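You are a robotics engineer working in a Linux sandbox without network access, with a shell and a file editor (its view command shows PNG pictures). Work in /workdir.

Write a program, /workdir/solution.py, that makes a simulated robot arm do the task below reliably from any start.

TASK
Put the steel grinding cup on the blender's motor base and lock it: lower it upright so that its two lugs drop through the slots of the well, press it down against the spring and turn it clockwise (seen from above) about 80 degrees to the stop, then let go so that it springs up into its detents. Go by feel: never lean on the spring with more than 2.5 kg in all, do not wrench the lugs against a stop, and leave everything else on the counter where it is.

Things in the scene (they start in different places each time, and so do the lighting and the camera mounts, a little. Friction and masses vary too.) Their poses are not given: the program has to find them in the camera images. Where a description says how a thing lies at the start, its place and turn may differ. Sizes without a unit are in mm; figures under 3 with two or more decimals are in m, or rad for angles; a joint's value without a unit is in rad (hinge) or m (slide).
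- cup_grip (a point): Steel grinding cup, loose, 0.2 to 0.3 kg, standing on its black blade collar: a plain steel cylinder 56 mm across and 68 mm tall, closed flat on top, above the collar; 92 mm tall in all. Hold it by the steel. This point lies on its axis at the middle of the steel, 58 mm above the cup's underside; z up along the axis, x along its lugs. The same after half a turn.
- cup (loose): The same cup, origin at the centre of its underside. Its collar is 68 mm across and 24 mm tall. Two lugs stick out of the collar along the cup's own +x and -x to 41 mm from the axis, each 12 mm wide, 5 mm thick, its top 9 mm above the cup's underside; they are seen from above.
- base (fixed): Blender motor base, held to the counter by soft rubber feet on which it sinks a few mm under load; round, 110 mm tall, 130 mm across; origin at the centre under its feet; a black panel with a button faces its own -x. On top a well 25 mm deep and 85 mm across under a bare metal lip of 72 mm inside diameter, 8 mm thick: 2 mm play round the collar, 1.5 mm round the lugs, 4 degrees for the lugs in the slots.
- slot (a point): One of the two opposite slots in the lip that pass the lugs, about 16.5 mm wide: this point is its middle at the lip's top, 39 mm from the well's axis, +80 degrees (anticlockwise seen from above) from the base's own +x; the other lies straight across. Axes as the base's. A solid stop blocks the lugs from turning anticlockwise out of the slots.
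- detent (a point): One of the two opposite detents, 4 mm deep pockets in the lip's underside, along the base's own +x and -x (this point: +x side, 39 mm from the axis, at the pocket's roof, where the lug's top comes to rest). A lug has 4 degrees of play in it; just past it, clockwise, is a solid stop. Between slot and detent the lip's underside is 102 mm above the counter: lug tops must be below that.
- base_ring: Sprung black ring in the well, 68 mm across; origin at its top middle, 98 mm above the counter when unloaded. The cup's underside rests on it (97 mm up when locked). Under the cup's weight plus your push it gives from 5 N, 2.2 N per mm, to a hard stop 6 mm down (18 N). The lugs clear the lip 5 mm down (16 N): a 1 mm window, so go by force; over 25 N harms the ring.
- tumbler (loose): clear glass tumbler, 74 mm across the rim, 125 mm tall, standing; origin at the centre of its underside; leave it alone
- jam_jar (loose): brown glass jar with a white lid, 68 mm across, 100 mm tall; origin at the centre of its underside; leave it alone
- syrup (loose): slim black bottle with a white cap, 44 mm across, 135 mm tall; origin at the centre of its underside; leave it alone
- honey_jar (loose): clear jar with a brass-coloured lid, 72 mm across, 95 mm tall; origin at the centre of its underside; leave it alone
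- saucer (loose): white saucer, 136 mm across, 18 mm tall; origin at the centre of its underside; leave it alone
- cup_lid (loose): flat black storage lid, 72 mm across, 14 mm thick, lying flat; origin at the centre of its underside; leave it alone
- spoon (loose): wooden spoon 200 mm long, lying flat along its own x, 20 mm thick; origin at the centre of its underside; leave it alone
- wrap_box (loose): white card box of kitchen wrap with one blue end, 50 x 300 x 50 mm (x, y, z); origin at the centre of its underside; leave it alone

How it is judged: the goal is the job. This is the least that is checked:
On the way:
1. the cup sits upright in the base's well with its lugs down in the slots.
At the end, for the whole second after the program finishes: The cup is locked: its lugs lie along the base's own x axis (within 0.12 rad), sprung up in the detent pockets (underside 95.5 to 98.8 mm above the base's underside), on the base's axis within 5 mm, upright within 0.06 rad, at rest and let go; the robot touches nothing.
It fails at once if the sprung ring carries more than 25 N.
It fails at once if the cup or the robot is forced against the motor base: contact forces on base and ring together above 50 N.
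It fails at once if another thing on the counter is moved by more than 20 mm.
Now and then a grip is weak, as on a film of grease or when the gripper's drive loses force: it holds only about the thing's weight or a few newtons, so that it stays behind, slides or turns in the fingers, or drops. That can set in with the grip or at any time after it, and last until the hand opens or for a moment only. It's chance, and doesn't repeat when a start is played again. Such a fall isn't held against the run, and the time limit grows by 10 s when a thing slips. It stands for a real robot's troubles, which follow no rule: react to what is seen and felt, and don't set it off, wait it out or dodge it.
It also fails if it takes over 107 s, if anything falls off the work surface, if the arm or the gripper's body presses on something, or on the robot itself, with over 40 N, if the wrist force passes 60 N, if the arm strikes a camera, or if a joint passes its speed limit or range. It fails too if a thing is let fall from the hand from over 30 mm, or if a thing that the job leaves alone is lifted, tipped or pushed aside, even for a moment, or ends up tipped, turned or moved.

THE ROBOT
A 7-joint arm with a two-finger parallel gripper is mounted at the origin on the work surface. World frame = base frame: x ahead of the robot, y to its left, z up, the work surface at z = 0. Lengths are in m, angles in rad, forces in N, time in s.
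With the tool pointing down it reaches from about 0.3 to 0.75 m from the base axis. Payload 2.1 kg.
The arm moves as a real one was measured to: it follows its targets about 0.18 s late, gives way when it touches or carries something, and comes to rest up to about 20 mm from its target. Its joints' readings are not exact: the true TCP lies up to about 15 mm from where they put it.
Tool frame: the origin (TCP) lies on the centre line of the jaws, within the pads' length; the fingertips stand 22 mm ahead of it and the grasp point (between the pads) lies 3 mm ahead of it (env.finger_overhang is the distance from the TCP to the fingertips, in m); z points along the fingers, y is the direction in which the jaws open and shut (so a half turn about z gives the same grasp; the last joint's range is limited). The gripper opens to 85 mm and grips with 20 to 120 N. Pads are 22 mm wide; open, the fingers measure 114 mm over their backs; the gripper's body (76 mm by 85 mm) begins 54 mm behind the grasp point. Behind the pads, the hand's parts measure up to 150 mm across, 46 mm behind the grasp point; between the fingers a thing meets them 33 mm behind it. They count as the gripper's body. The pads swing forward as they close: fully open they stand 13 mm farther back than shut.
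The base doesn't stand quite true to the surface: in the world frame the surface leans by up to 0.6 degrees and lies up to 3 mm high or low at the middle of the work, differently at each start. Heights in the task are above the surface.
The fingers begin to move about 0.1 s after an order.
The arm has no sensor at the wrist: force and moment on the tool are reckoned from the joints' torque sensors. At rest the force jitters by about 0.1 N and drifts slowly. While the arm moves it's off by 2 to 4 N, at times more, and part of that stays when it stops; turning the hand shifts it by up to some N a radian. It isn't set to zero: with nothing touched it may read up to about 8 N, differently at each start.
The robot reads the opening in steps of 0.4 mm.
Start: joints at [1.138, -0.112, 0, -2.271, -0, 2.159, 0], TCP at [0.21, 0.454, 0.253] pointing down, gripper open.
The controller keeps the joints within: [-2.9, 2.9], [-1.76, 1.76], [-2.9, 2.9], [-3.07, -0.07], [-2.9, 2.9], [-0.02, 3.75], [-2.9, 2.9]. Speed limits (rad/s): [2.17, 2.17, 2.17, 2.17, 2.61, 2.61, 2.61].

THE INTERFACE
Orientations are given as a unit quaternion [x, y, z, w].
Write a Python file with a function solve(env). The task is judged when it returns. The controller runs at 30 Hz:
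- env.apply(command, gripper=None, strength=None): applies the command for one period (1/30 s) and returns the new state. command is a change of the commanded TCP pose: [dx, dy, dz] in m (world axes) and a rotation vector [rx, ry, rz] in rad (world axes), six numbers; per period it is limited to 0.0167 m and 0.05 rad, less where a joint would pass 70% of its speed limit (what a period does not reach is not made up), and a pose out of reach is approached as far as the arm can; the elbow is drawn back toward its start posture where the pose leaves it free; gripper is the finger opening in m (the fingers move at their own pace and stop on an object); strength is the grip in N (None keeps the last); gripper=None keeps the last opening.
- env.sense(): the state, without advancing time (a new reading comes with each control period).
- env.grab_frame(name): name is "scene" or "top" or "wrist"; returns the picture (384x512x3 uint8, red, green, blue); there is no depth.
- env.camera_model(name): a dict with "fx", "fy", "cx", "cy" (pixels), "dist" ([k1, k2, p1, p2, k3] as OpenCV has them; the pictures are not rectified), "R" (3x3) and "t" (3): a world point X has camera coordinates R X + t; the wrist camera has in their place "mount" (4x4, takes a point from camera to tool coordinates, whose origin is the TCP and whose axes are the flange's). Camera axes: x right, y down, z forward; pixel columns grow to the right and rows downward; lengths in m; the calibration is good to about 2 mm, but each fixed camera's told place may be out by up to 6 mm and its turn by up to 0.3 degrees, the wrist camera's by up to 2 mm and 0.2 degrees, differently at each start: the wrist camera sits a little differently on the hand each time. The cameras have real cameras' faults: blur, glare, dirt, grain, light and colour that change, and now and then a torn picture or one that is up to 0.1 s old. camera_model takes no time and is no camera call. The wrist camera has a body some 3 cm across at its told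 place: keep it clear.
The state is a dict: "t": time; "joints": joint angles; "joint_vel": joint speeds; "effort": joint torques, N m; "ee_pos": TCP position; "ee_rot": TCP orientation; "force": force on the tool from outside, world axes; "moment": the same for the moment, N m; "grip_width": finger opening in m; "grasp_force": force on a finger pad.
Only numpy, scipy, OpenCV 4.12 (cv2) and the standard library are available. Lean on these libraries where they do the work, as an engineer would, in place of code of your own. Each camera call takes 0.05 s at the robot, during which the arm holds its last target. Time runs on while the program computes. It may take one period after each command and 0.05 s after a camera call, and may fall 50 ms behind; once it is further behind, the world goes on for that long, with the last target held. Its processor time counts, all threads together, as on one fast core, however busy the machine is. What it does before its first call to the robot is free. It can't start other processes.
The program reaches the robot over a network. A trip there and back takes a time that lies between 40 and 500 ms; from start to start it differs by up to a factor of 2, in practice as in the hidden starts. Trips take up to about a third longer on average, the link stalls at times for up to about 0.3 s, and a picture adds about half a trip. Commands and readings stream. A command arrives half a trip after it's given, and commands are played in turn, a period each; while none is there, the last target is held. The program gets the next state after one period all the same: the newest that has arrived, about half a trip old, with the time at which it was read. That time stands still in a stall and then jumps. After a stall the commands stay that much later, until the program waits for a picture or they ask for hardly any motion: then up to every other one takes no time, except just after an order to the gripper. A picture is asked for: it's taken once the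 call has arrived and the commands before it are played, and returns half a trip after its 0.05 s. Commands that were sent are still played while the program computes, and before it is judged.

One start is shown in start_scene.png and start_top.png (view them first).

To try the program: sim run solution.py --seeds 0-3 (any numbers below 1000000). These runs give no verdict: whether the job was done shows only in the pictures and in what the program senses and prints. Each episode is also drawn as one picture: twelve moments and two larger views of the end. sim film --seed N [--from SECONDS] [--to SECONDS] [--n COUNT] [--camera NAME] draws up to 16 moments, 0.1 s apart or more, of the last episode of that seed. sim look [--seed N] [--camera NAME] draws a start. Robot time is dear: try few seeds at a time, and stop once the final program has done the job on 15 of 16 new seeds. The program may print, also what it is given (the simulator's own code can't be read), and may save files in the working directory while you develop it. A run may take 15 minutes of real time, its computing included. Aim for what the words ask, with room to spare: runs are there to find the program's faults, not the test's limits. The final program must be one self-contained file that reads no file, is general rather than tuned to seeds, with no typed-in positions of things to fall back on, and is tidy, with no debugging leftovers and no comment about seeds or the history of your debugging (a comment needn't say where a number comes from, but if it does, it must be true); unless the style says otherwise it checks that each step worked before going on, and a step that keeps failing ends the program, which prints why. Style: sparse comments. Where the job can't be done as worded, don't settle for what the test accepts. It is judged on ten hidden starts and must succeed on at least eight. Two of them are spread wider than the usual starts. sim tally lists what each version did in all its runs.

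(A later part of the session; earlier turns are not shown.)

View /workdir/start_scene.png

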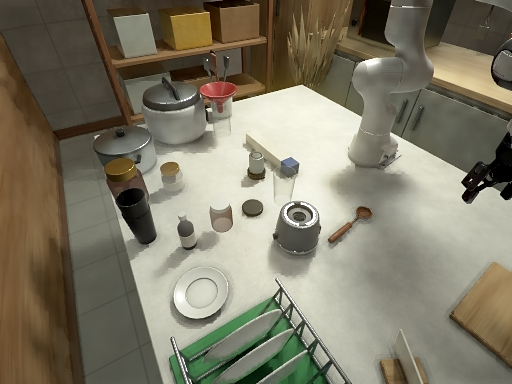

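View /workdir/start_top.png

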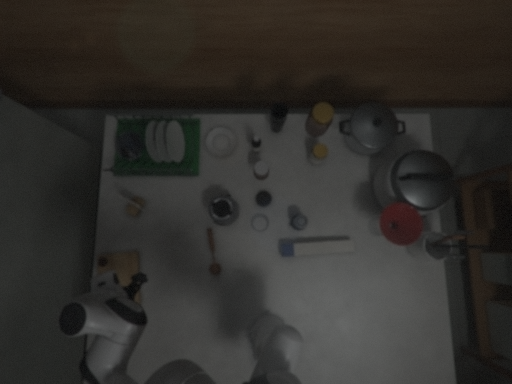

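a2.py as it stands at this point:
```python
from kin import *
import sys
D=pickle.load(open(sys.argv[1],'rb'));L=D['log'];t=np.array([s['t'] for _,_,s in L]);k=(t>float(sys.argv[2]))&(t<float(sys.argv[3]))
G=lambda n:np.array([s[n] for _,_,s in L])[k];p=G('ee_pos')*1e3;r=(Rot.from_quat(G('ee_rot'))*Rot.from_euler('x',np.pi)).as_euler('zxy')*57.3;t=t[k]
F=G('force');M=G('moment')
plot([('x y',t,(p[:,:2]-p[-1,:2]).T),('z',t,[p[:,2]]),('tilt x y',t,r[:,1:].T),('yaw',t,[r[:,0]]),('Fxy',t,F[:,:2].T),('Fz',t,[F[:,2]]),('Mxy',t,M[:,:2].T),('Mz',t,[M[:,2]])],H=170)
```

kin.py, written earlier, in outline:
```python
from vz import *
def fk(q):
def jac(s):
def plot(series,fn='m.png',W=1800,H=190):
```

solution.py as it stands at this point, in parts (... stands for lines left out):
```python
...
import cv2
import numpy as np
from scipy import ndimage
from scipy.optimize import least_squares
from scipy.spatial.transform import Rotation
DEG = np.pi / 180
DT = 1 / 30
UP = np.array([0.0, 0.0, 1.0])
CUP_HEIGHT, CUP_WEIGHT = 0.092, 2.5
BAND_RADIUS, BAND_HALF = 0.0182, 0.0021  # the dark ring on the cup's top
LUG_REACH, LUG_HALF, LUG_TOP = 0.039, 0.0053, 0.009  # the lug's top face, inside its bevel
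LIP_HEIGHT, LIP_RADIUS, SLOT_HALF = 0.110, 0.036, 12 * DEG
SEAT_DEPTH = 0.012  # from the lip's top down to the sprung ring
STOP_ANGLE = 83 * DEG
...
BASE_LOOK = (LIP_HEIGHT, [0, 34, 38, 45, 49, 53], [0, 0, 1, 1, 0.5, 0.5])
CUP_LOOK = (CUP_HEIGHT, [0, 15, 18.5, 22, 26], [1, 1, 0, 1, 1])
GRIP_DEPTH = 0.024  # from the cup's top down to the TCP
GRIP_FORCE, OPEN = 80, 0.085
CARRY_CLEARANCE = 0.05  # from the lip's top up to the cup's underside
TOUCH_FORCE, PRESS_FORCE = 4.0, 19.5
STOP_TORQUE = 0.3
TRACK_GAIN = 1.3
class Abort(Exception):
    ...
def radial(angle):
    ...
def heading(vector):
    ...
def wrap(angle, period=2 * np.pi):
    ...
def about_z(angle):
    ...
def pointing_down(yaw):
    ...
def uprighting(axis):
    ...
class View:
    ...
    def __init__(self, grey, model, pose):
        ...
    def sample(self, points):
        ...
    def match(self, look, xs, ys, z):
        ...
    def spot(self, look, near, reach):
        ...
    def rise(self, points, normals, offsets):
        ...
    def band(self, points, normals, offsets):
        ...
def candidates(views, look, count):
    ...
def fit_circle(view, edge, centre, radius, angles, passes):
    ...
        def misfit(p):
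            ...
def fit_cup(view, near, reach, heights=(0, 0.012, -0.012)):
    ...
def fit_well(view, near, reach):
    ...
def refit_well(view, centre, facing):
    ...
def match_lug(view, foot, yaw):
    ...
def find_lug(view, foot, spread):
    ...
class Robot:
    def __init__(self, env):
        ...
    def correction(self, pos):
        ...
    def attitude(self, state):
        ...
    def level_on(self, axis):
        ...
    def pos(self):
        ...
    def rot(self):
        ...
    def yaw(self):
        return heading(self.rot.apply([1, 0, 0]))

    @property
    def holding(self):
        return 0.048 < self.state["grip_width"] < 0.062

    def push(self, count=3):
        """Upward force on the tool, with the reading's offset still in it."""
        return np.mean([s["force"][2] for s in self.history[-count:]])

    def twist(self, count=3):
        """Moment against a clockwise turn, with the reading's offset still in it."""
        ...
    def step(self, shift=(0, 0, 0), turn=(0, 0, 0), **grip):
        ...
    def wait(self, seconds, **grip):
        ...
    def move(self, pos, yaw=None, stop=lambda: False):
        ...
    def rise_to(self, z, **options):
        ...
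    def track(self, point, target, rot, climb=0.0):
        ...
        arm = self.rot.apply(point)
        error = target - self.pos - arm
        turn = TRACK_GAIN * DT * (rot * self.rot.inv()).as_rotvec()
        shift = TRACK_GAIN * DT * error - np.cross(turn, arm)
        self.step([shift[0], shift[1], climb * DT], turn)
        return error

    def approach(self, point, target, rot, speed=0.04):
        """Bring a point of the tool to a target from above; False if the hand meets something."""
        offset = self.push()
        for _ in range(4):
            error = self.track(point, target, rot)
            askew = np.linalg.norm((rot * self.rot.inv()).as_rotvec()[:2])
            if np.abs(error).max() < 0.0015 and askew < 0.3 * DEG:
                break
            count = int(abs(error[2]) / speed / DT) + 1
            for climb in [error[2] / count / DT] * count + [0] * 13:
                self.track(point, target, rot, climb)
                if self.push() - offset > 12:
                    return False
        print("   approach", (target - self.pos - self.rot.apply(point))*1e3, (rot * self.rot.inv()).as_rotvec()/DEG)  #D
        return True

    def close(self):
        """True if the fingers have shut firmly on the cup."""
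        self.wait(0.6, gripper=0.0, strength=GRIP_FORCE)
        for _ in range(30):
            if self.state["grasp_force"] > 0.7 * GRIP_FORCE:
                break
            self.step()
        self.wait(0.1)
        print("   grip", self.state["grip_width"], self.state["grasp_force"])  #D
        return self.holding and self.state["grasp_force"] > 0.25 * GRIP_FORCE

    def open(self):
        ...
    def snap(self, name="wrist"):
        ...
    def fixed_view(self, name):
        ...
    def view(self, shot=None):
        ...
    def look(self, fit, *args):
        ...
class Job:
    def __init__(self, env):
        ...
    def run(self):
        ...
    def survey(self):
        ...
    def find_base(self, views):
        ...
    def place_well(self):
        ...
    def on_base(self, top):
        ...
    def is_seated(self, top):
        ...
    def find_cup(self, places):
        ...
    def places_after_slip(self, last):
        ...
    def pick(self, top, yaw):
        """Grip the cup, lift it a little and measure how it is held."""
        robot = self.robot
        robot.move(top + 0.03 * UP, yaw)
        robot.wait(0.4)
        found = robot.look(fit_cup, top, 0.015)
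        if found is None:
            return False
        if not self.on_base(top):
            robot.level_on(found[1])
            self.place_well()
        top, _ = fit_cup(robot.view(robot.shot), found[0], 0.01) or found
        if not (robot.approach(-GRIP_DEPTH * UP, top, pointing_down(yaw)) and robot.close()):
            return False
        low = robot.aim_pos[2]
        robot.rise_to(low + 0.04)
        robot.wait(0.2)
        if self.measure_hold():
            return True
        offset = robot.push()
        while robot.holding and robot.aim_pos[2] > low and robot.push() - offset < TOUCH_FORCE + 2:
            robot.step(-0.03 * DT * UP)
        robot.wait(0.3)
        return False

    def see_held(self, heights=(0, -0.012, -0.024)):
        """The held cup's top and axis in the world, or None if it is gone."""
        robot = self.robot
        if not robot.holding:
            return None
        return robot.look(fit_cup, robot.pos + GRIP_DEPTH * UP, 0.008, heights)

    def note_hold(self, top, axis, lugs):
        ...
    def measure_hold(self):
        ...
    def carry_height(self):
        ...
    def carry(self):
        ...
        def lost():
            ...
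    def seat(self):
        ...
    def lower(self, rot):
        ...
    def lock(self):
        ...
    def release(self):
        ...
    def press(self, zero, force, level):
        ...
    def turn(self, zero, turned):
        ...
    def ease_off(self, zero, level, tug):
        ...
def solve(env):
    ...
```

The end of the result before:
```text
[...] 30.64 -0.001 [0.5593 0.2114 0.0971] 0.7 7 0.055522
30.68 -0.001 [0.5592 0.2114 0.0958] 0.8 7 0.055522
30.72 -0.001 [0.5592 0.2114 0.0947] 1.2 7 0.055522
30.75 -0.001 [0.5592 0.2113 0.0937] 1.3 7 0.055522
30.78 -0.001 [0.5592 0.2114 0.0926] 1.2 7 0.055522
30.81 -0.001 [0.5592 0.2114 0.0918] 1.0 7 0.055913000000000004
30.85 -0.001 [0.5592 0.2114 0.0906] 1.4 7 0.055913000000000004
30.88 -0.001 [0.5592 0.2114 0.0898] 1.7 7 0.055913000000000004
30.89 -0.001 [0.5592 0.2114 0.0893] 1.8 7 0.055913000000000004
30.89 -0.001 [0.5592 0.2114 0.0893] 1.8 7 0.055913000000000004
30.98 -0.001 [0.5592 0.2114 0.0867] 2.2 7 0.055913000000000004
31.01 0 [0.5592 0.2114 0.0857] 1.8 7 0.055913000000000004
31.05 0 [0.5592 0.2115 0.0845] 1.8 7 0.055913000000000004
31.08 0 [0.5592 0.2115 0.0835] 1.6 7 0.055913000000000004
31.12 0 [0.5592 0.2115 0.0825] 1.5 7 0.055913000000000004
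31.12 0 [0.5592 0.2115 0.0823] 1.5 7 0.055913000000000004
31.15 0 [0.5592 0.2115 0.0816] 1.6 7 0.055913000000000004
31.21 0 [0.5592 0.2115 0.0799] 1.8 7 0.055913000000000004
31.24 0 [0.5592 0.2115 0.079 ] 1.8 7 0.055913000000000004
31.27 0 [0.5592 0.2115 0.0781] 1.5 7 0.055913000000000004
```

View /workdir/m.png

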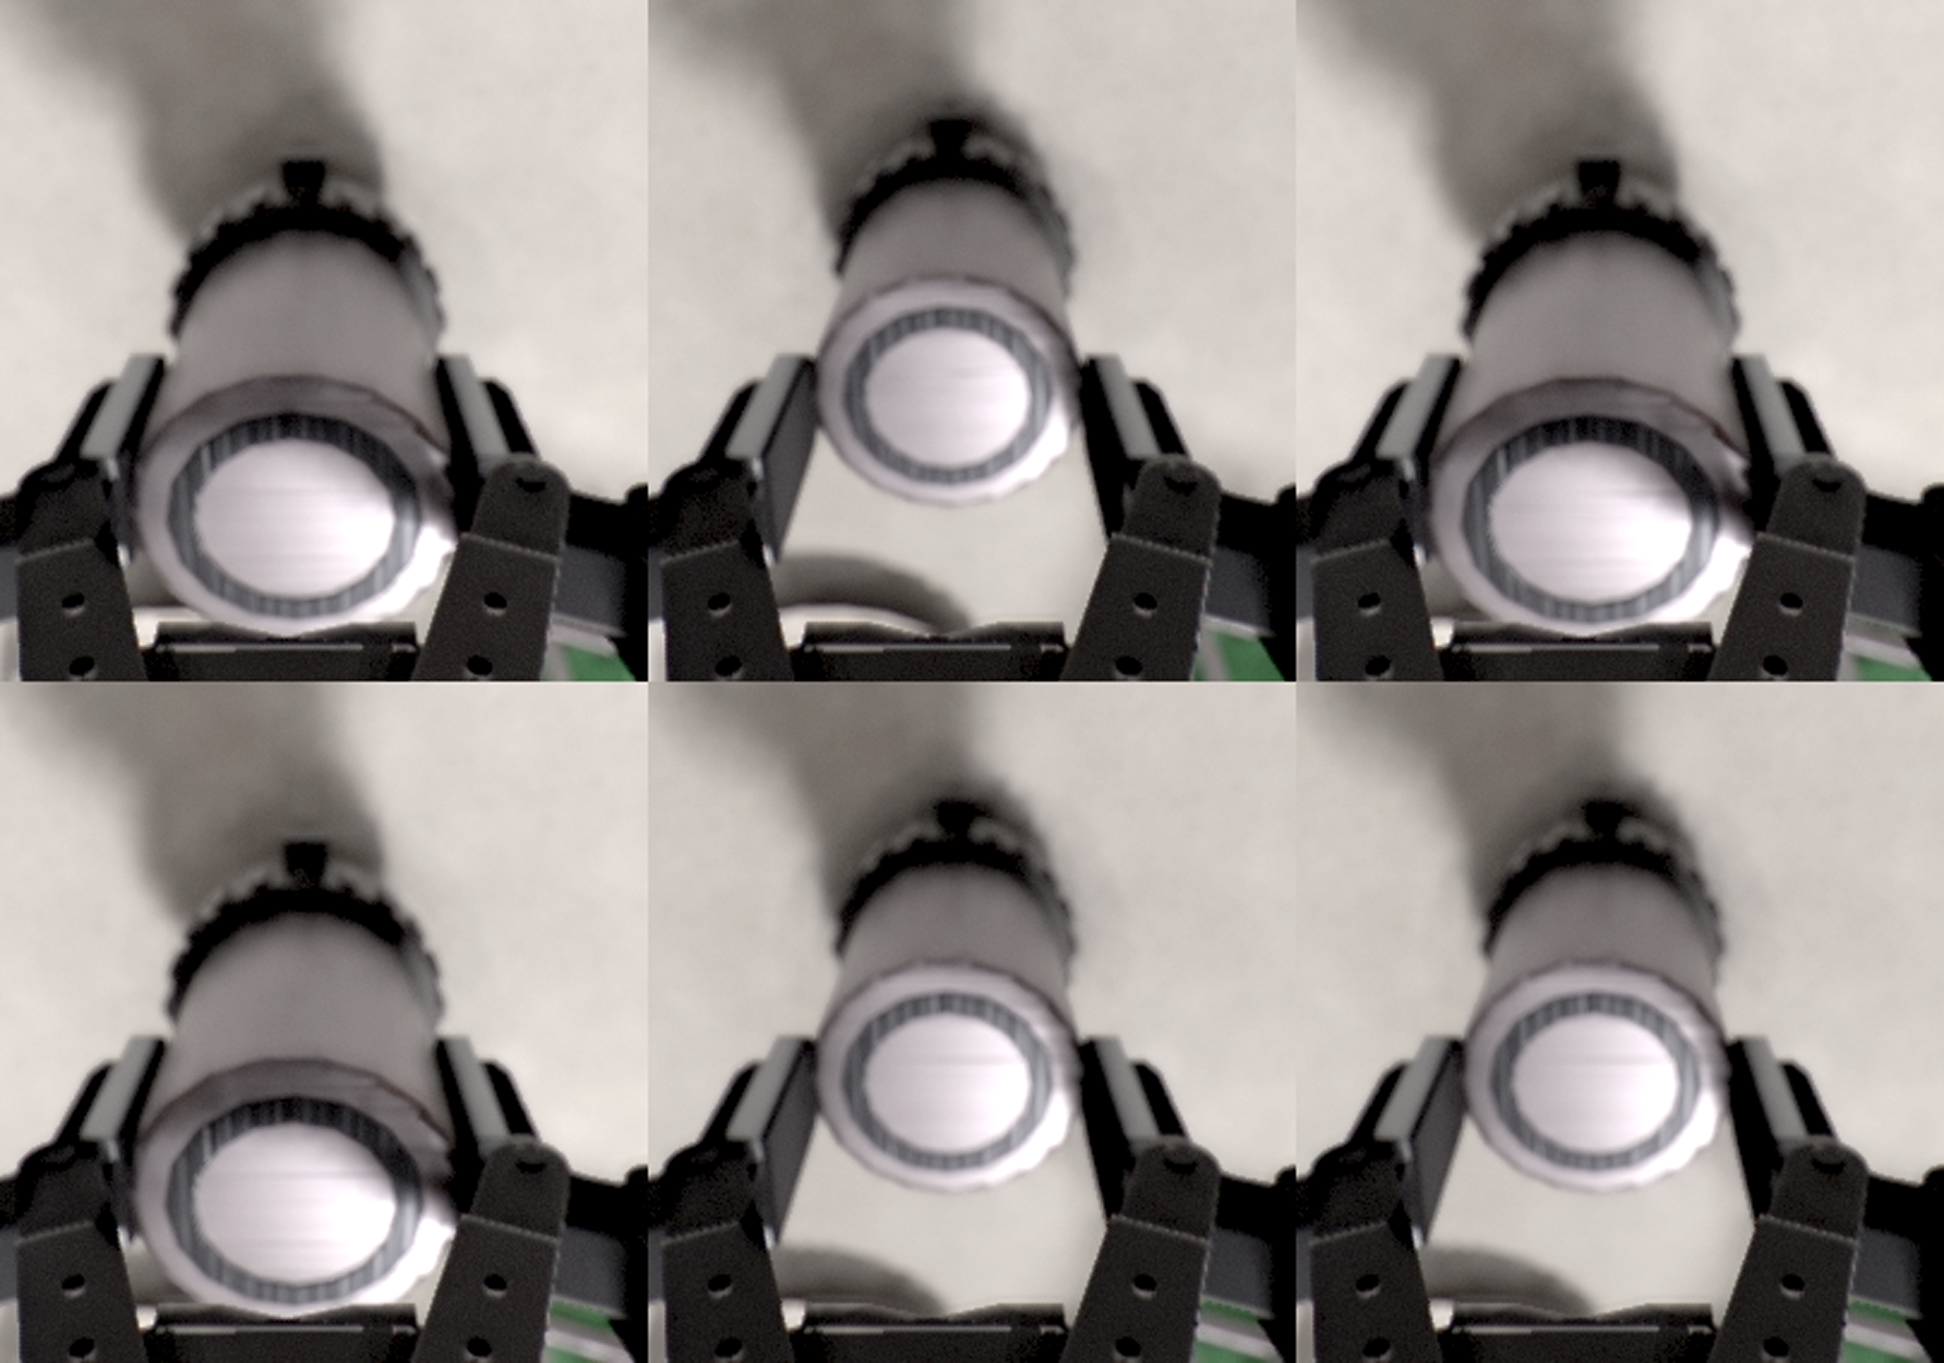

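```bash
cd /workdir; cat > ed.py <<'E'
s=open('solution.py').read()
def rep(a,b):
    global s
    assert s.count(a)==1,(s.count(a),a)
    s=s.replace(a,b)
def between(a,b,new):
    global s
    i=s.index(a);j=s.index(b,i);s=s[:i]+new+s[j:]
def save(): open('solution.py','w').write(s)
E
python3 - <<'E'
exec(open('ed.py').read())
rep('''        return robot.look(fit_cup, robot.pos + GRIP_DEPTH * UP, 0.008, heights)''','''        return robot.look(lambda view: fit_cup(view, robot.pos + GRIP_DEPTH * UP, 0.008, (0, -0.012, -0.024)))''')
rep("def see_held(self, heights=(0, -0.012, -0.024)):","def see_held(self):")
rep('''    def push(self, count=3):''','''    @property
    def firm(self):
        return self.holding and max(s["grasp_force"] for s in self.history[-3:]) > 0.3 * GRIP_FORCE

    def push(self, count=3):''')
rep('''        return self.holding and self.state["grasp_force"] > 0.25 * GRIP_FORCE''','''        return self.firm''')
rep('''        robot.rise_to(low + 0.04)
        robot.wait(0.2)
        if self.measure_hold():
            return True
''','''        if robot.rise_to(low + 0.045, stop=lambda: not robot.firm) and self.measure_hold() and robot.firm:
            return True
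''')
rep("def approach(self, point, target, rot, speed=0.04):","def approach(self, point, target, rot, tolerance=0.0015):")
rep("abs(error[2]) / speed / DT","abs(error[2]) / 0.045 / DT")
rep("if np.abs(error).max() < 0.0015 and askew < 0.3 * DEG:","if max(np.abs(error).max(), 0.25 * askew) < tolerance:")
rep("robot.approach(-GRIP_DEPTH * UP, top, pointing_down(yaw)) and robot.close()","robot.approach(-GRIP_DEPTH * UP, top, pointing_down(yaw), 0.0025) and robot.close()")
save()
E
cat solution.py sweep.py rec.py > t.py; sim run t.py --seeds 3 | tee o.txt
```

```text
seed 3: ran (73.64 s, 0.37 s of it while the program computed)
  peaks (forces smoothed over 0.04 s; joint_speed as a share of its limit): {'wrist_N': 19.99, 'joint_speed': 0.55}
  printed:
    6.1    wellfit [ 629.0533 -191.3577  122.9284] 105.5 0.7666666666666667 0.13395000672129098
    9.1    wellfit [ 627.1448 -189.9507  117.464 ] 105.5 0.8166666666666667 0.16182908694217385
    9.1    wellfit [ 627.1448 -189.9507  117.464 ] 105.5 0.8166666666666667 0.16182908694217385
    13.0    cupfit (array([564.9331, 213.3619,  99.8678]), array([-1.6906,  0.506 ])) 1.0
    13.0    lug 39.25079617026884 19.805220753788696 0.10851923747894601
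    14.5    cupfit (array([563.2288, 215.4519,  99.1293]), array([-2.0686,  0.4201])) 1.0
    14.5    lean [1.1392 1.7775 0.    ]
    14.5    wellfit [ 625.1577 -187.9129  118.3474] 105.5 0.7833333333333333 0.1751621992277075
    14.5    cupfit (array([562.2585, 215.6462,  99.1164]), array([ 0.0062, -0.0093])) 1.0
    17.0    approach [ 0.328   0.9839 -1.2288] [ 0.1517  0.1013 -0.6815]
    17.7    grip 0.054740000000000004 84.93458390235901
    18.2    cupfit (array([565.2933, 214.3783, 125.7552]), array([-0.0876,  0.2238])) 1.0
    18.2    lug 38.75322567219402 19.4749042022323 0.09642217528607999
    18.2    hold [  0.9781   0.166  -23.0645] [ 0.4603  0.166  68.933 ] [0.3225 0.    ] 0.0
    18.2    hold [  0.9781   0.166  -23.0645] [ 0.4603  0.166  68.933 ] [0.3225 0.    ] 1.4191306843544318
    24.2    approach [-3.7194  0.7445 -1.2644] [-0.2622  0.1533 -0.9903]
    24.2    cupfit (array([ 628.2804, -188.5159,  229.2568]), array([ 0.2013, -0.0363])) 1.0
    24.2    hold [  1.3568  -0.1062 -22.8752] [ 0.5817 -0.1062 69.119 ] [0.4828 0.    ] 1.4191306843544318
    24.2    refit [0.0321 0.5661 0.    ] 0.9347826086956522
    24.6    lower [ 3.4085 -0.9066 18.9128] [ 0.166  -0.199   0.7372] -0.1 0.0
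    24.9    lower [ 3.3216 -0.6859 18.618 ] [ 0.1793 -0.1989  0.6312] 0.1 0.0
    25.2    lower [ 2.1472  0.1365 15.5403] [ 0.2386 -0.1569  0.3248] 0.0 0.0
    25.5    lower [ 0.8964  0.9729 12.3823] [ 0.2945 -0.1211  0.0598] 0.1 0.0
    25.9    lower [0.1556 1.458  9.2321] [ 0.3329 -0.109  -0.0884] 0.1 0.0
    26.2    lower [0.0274 1.5772 5.7542] [ 0.36   -0.1069 -0.1438] 0.0 0.0
    26.5    lower [0.1674 1.5803 2.4876] [ 0.3743 -0.1099 -0.1513] -0.0 0.0
    26.9    lower [ 0.3404  1.5653 -0.8502] [ 0.3807 -0.1153 -0.1506] -0.2 0.0
    27.2    lower [ 0.4339  1.5232 -4.1268] [ 0.3758 -0.1153 -0.1465] -0.1 0.0
    27.5    lower [ 0.4927  0.8754 -6.3239] [ 0.2301 -0.1258 -0.0804] -0.3 0.0
    27.9    lower [  0.0411   0.374  -11.0263] [ 0.088 -0.016 -0.018] -0.8 0.0
    28.2    lower [  0.0284   0.2193 -12.5077] [ 0.0213 -0.0022  0.0097] 1.0 0.0
    28.6    lower [  0.0288   0.2132 -12.9337] [-0.0018 -0.0373  0.0092] 3.0 0.0
    28.8    cupfit (array([ 625.0895, -187.0862,  196.9084]), array([0.3431, 0.0263])) 1.0
    28.8    seated [-0.1003  0.2606 78.561 ]
    28.8    cupfit (array([ 625.0874, -187.0953,  196.9273]), array([0.427 , 0.0379])) 0.9916666666666667
    33.7 sweep 0 [(-0.0, 0.0), (-0.0, -0.3), (-0.0, -0.5), (0.1, -0.9), (0.9, -0.7), (1.0, -1.4), (1.1, -1.5), (1.1, -1.8), (1.2, -2.0), (1.2, -2.1)] -0.01208561535691835
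    37.7 sweep 180 [(1.2, 2.3), (1.3, 2.2), (1.2, 2.3), (1.2, 2.3), (1.2, 2.0), (1.1, 1.7), (1.0, 1.4), (0.9, 1.0), (0.8, 0.4), (0.3, 0.3), (-0.7, 0.1), (-1.6, -0.3), (-1.7, -0.6), (-1.8, -1.1), (-1.9, -1.2)] -0.011843080674634854
    40.9 sweep 90 [(0.4, -0.8), (0.3, -0.7), (0.3, -0.6), (0.3, -1.0), (0.3, -1.1), (0.4, -1.1), (0.4, -1.7), (0.5, -2.0), (0.6, -2.1), (1.1, -3.2)] -0.011658233119713923
    44.9 sweep 270 [(1.1, 3.1), (1.1, 3.7), (1.1, 3.6), (1.1, 3.1), (1.1, 2.7), (1.1, 2.5), (1.0, 2.4), (1.0, 2.3), (1.0, 1.9), (0.9, 1.8), (0.9, 1.2), (0.9, 1.0), (0.7, 0.6), (-0.2, 0.5), (-1.2, 0.3)] -0.009550735210366909
    47.6    approach [-0.0793  1.6307  0.7293] [0.3693 0.0847 0.2826]
    47.6    cupfit (array([ 625.0604, -188.3735,  198.0989]), array([0.3597, 0.5011])) 1.0
    48.5    cupfit (array([ 623.8659, -188.8293,  197.3153]), array([-0.0877,  0.1201])) 0.9916666666666667
    48.5    lean [1.2287 1.8963 0.0002]
    48.5    cupfit (array([ 623.9011, -188.8639,  197.3153]), array([0.0568, 0.0195])) 0.9916666666666667
    50.9    approach [0.1975 0.0301 0.3386] [-0.3336 -0.4477 -0.0475]
    51.6    grip 0.054740000000000004 83.32992553710938
    51.6    press [0. 0. 0.] 4.4 [0.3268 0.3752 0.001 ]
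    52.0    press [-0.0218 -0.0003 -0.0242] 4.5 [0.3268 0.378  0.0015]
    52.3    press [-0.1217  0.0481 -0.7024] 5.6 [0.3134 0.3256 0.0037]
    52.6    press [-0.2516  0.0993 -2.3247] 8.5 [0.2702 0.1667 0.0062]
    52.9    press [-0.3833  0.1536 -3.8053] 11.3 [0.2316 0.0243 0.01  ]
    53.3    press [-0.5095  0.1993 -5.17  ] 13.3 [ 0.1947 -0.1116  0.0117]
    53.6    press [-0.6016  0.234  -6.0529] 14.7 [ 0.1715 -0.1982  0.0127]
    54.0    press [-0.673   0.2413 -6.6786] 15.7 [ 0.1492 -0.2574  0.0182]
    54.3    press [-0.716   0.2395 -7.0332] 16.8 [ 0.1297 -0.2886  0.0303]
    54.6    press [-0.7387  0.2059 -7.2066] 17.2 [ 0.1168 -0.3056  0.0371]
    55.0    press [-0.7751  0.2008 -7.3018] 17.4 [ 0.1013 -0.3058  0.0513]
    55.3    press [-0.7666  0.2678 -7.3431] 17.4 [ 0.0648 -0.2952  0.1013]
    55.6    press [-0.7436  0.3004 -7.7549] 18.1 [ 0.0371 -0.2752  0.141 ]
    56.0    press [-0.7477  0.3236 -8.1036] 18.7 [ 0.023  -0.2572  0.1649]
    56.3    press [-0.7412  0.3567 -8.2408] 19.1 [ 0.0042 -0.2462  0.1498]
    56.6    press [-0.7379  0.3791 -8.3089] 19.4 [-0.02   -0.2349  0.1214]
    57.1    turn -0.0 -0.0 19.7 0.01
    57.4    turn 0.1 0.01 19.7 0.03
    57.7    turn 0.6 -0.0 19.8 0.22
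    58.1    turn 1.7 -0.01 20.2 0.27
    58.4    turn 2.7 -0.0 20.3 0.3
    58.8    turn 3.8 0.0 19.9 0.34
    59.1    turn 4.6 0.02 19.8 0.35
    59.4    turn 5.8 0.02 19.4 0.33
    59.7    turn 6.9 0.03 20.2 0.33
    60.1    turn 8.2 0.05 20.0 0.32
    60.4    turn 9.4 0.04 19.5 0.29
    60.8    turn 11.0 0.05 19.6 0.26
    61.1    turn 16.5 0.13 20.6 0.45
    61.4    turn 23.2 0.21 20.3 0.34
    61.7    turn 29.5 0.22 20.7 0.37
    62.1    turn 36.1 0.27 20.1 0.38
    62.4    turn 43.2 0.28 20.3 0.29
    62.8    turn 49.4 0.32 20.7 0.43
    63.1    turn 56.6 0.31 20.6 0.33
    63.4    turn 62.9 0.34 21.2 0.43
    63.8    turn 69.8 0.33 20.4 0.35
    64.1    turn 75.2 0.31 19.2 0.27
    64.4    turn 76.9 0.32 19.5 0.26
    64.8    turn 78.1 0.3 19.7 0.25
    65.1    turn 79.3 0.3 20.0 0.26
    65.4    turn 80.5 0.26 19.6 0.27
    65.8    turn 81.4 0.16 20.3 0.43
    66.1    turn 82.2 0.08 20.7 0.63
    67.0    outcome stop [79.6853 85.6853]
    67.0    ease [0. 0. 0.] -8.71757873611459 22.0 [ 0.3371 -0.4231  0.0007] 0.36
    67.3    ease [0.2161 0.1799 0.0826] -8.635001165509498 21.5 [ 0.2738 -0.4125  1.324 ] -0.15
    67.5    ease [0.4439 0.223  0.4368] -8.280748735205846 19.0 [ 0.2505 -0.4099  2.0194] -0.14
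    67.9    ease [0.6397 0.264  2.1433] -6.574283779541945 15.2 [ 0.1723 -0.2011  2.2232] -0.13
    68.3    ease [0.7945 0.1001 4.3491] -4.368479756232086 12.1 [0.2262 0.0245 2.2282] -0.11
    68.6    ease [ 0.9402 -0.062   6.4477] -2.269863207077172 8.7 [0.29   0.2263 2.2042] -0.1
    68.9    ease [ 0.8815 -0.2149  7.67  ] -1.0476110073316114 4.5 [0.3032 0.3824 1.7735] 0.07
    69.3    ease [ 0.8078 -0.3771  8.4277] -0.28988638379731646 0.4 [0.2775 0.4958 1.204 ] 0.21
    69.6    ease [ 0.8135 -0.4211  8.9318] 0.2141808383288868 -2.4 [0.2324 0.5665 0.7958] 0.39
    70.6    cupfit (array([ 625.3856, -188.4278,  196.614 ]), array([ 0.4233, -0.0618])) 1.0
    70.6    height -0.7012582969417314 True
    72.2 The cup is locked.
    d/r_88703.pkl
seed 3 drawn, picture: /workdir/pics/film_11_3.png
1 run
```

View /workdir/pics/film_11_3.png

```bash
cd /workdir; python3 a2.py d/r_88703.pkl 50 71; cp d/r_88703.pkl d/ok3.pkl
```

View /workdir/m.png

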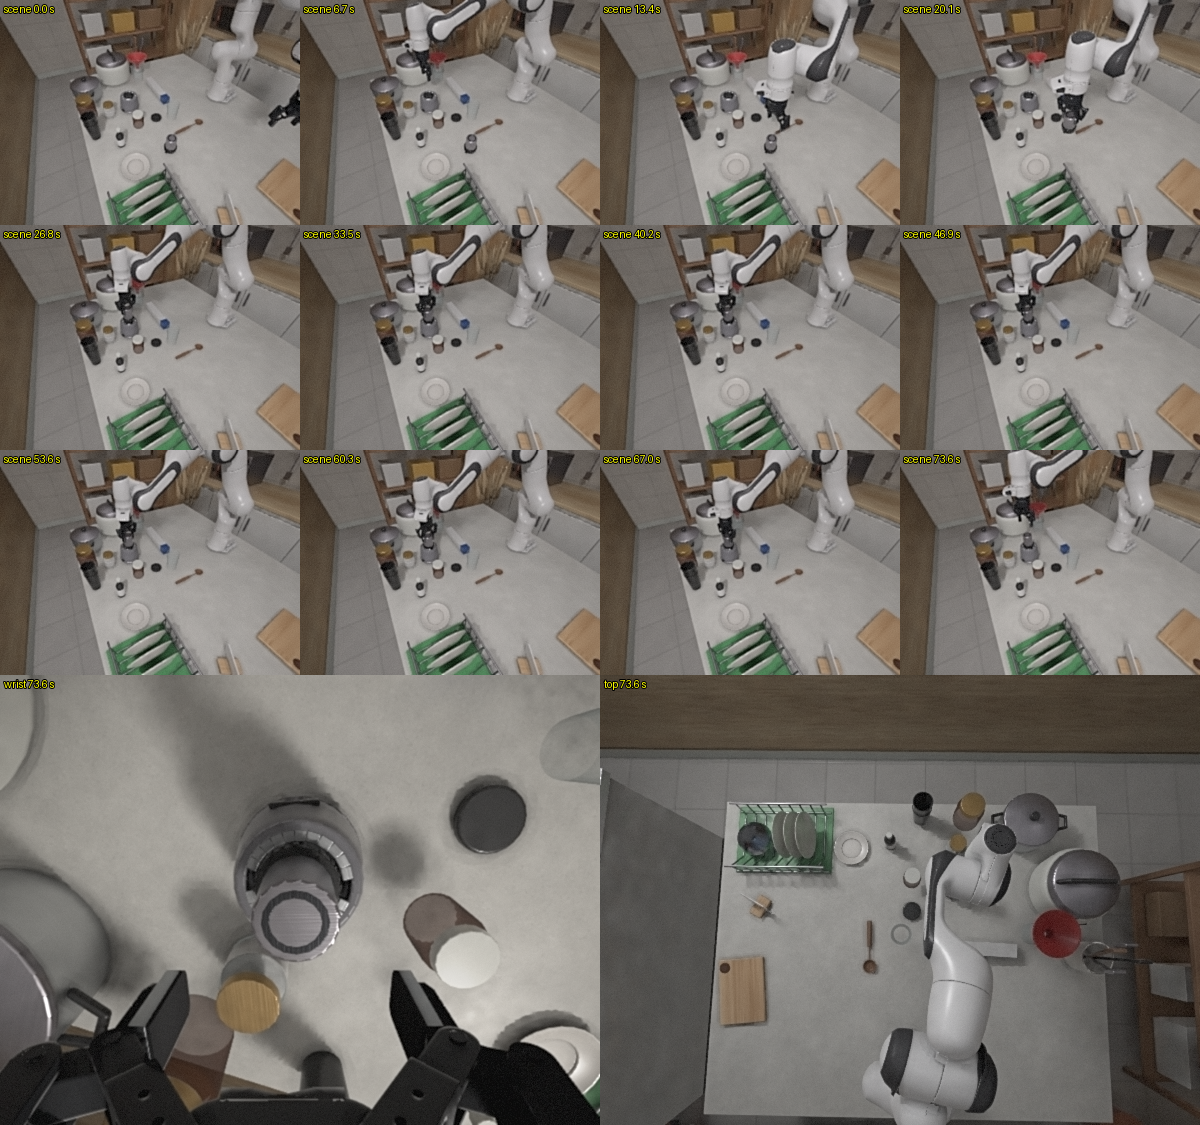

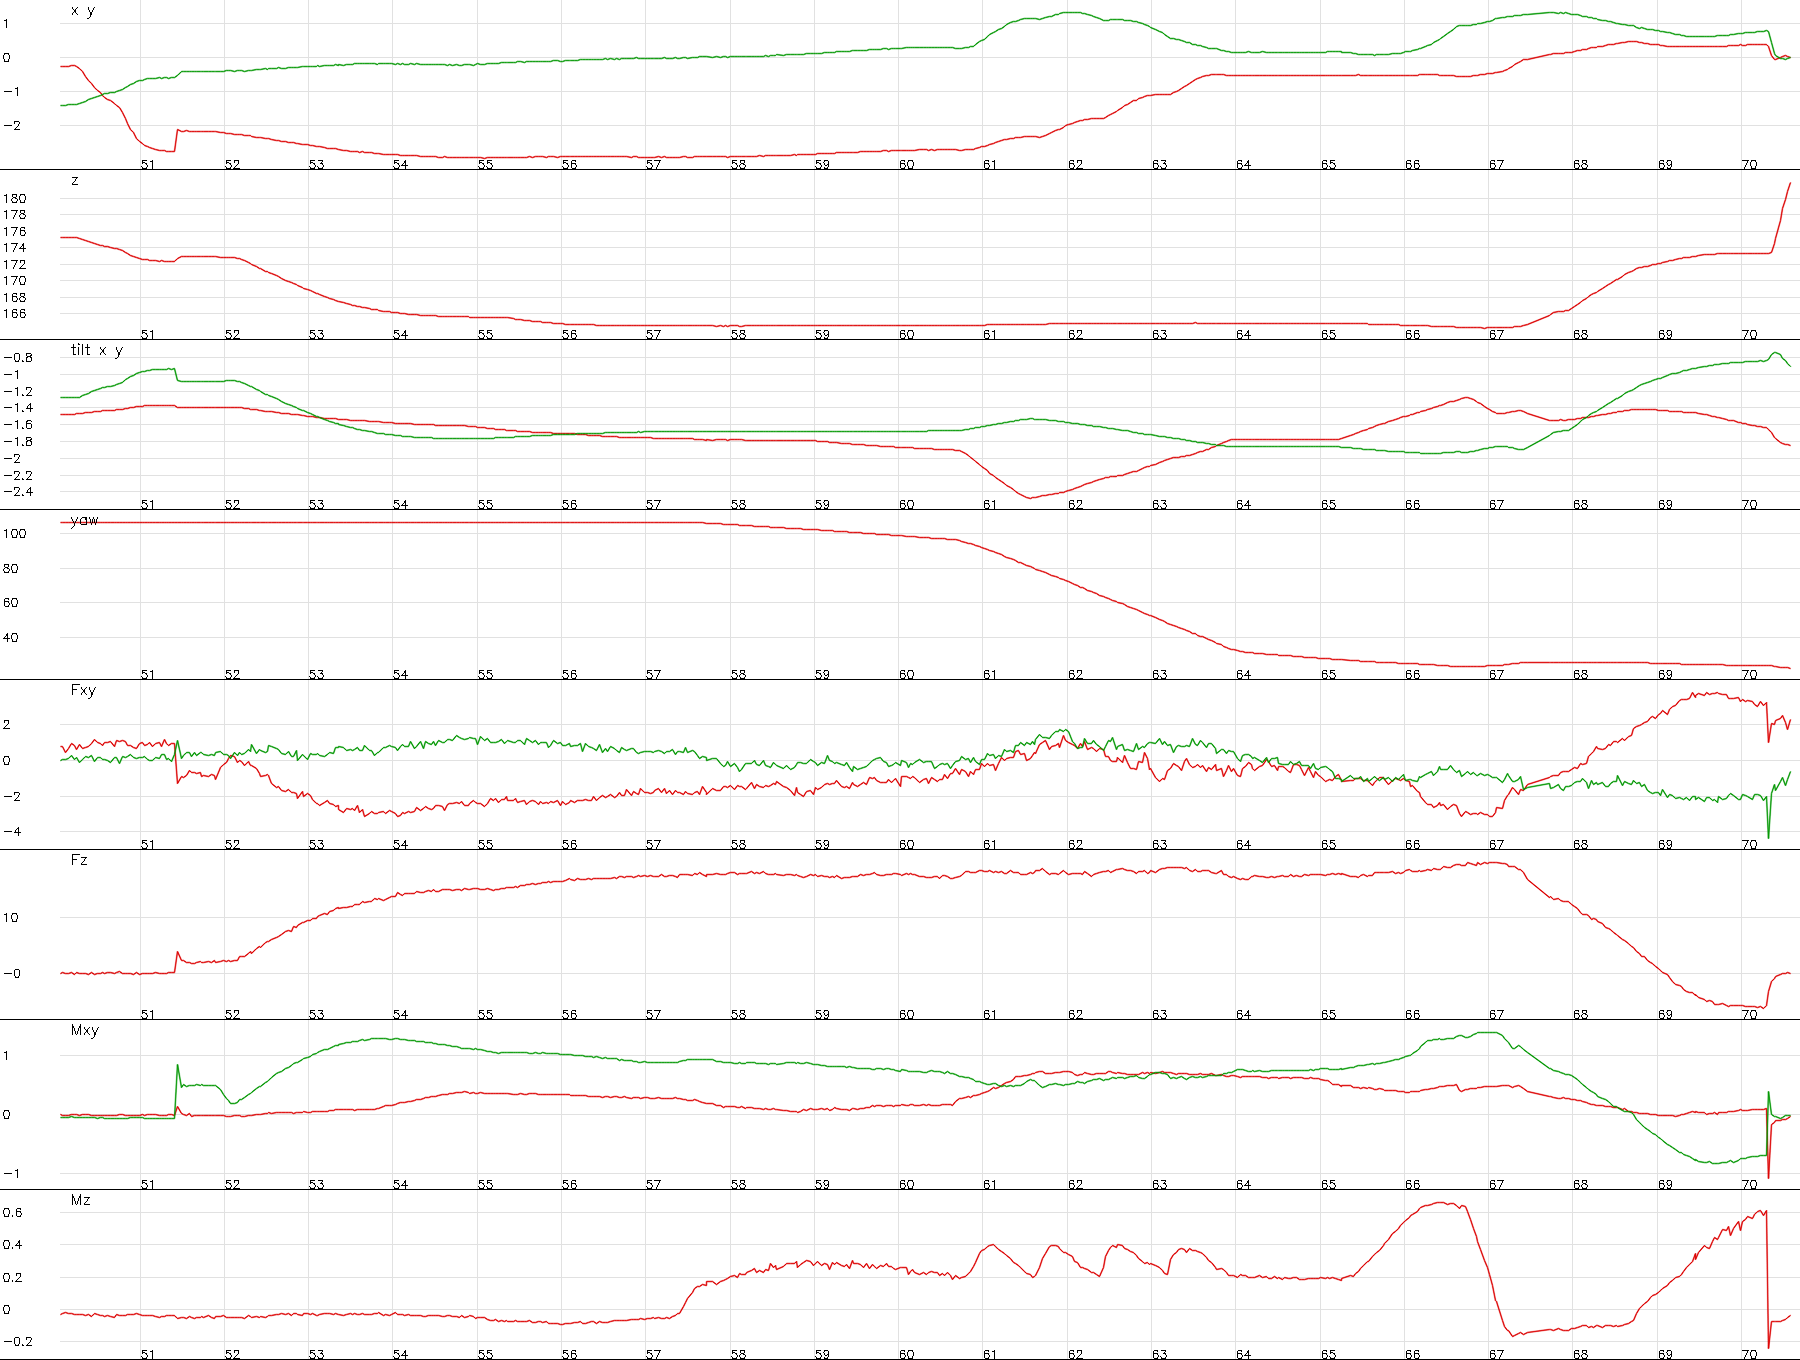

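```bash
cd /workdir; cat > a11.py <<'E'
from kin import *
import sys
D=pickle.load(open(sys.argv[1],'rb'));L=D['log'];C=cmds(D);t=np.array([s['t'] for _,_,s in L]);k=(t>float(sys.argv[2]))&(t<float(sys.argv[3]))
G=lambda n:np.array([s[n] for _,_,s in L])[k];R=Rot.from_quat(G('ee_rot'));f=G('ee_pos')+R.apply([0,0,.069]);Pc=np.array([p+r.apply([0,0,.069]) for p,r in C])[k]
Z=Rot.from_euler('z',-np.arctan2(f[-1,1],f[-1,0]));a=np.clip(Z.apply(f-f[-1])*1e3,-15,60);b=np.clip(Z.apply(Pc-f[-1])*1e3,-15,60);V=G('joint_vel');t=t[k]
tl=lambda R:np.clip(Z.apply(R.apply([0,0,-1]))[:,:2]*57.3,-5,5);Rc=Rot.concatenate([r for (p,r),m in zip(C,k) if m])
plot([('radial',t,[np.minimum(a[:,0],15),np.minimum(b[:,0],15)]),('tang',t,[np.minimum(a[:,1],15),np.minimum(b[:,1],15)]),('z',t,[a[:,2],b[:,2]]),('pitch',t,[tl(R)[:,0],tl(Rc)[:,0]]),('roll',t,[tl(R)[:,1],tl(Rc)[:,1]]),('v246',t,np.clip(V[:,[1,3,5]].T,-.05,.05)),('v135',t,np.clip(V[:,[0,2,4]].T,-.05,.05)),('j3',t,[G('joints')[:,2]])],H=170)
E
python3 a11.py d/ok3.pkl 20.5 28.6
```

View /workdir/m.png

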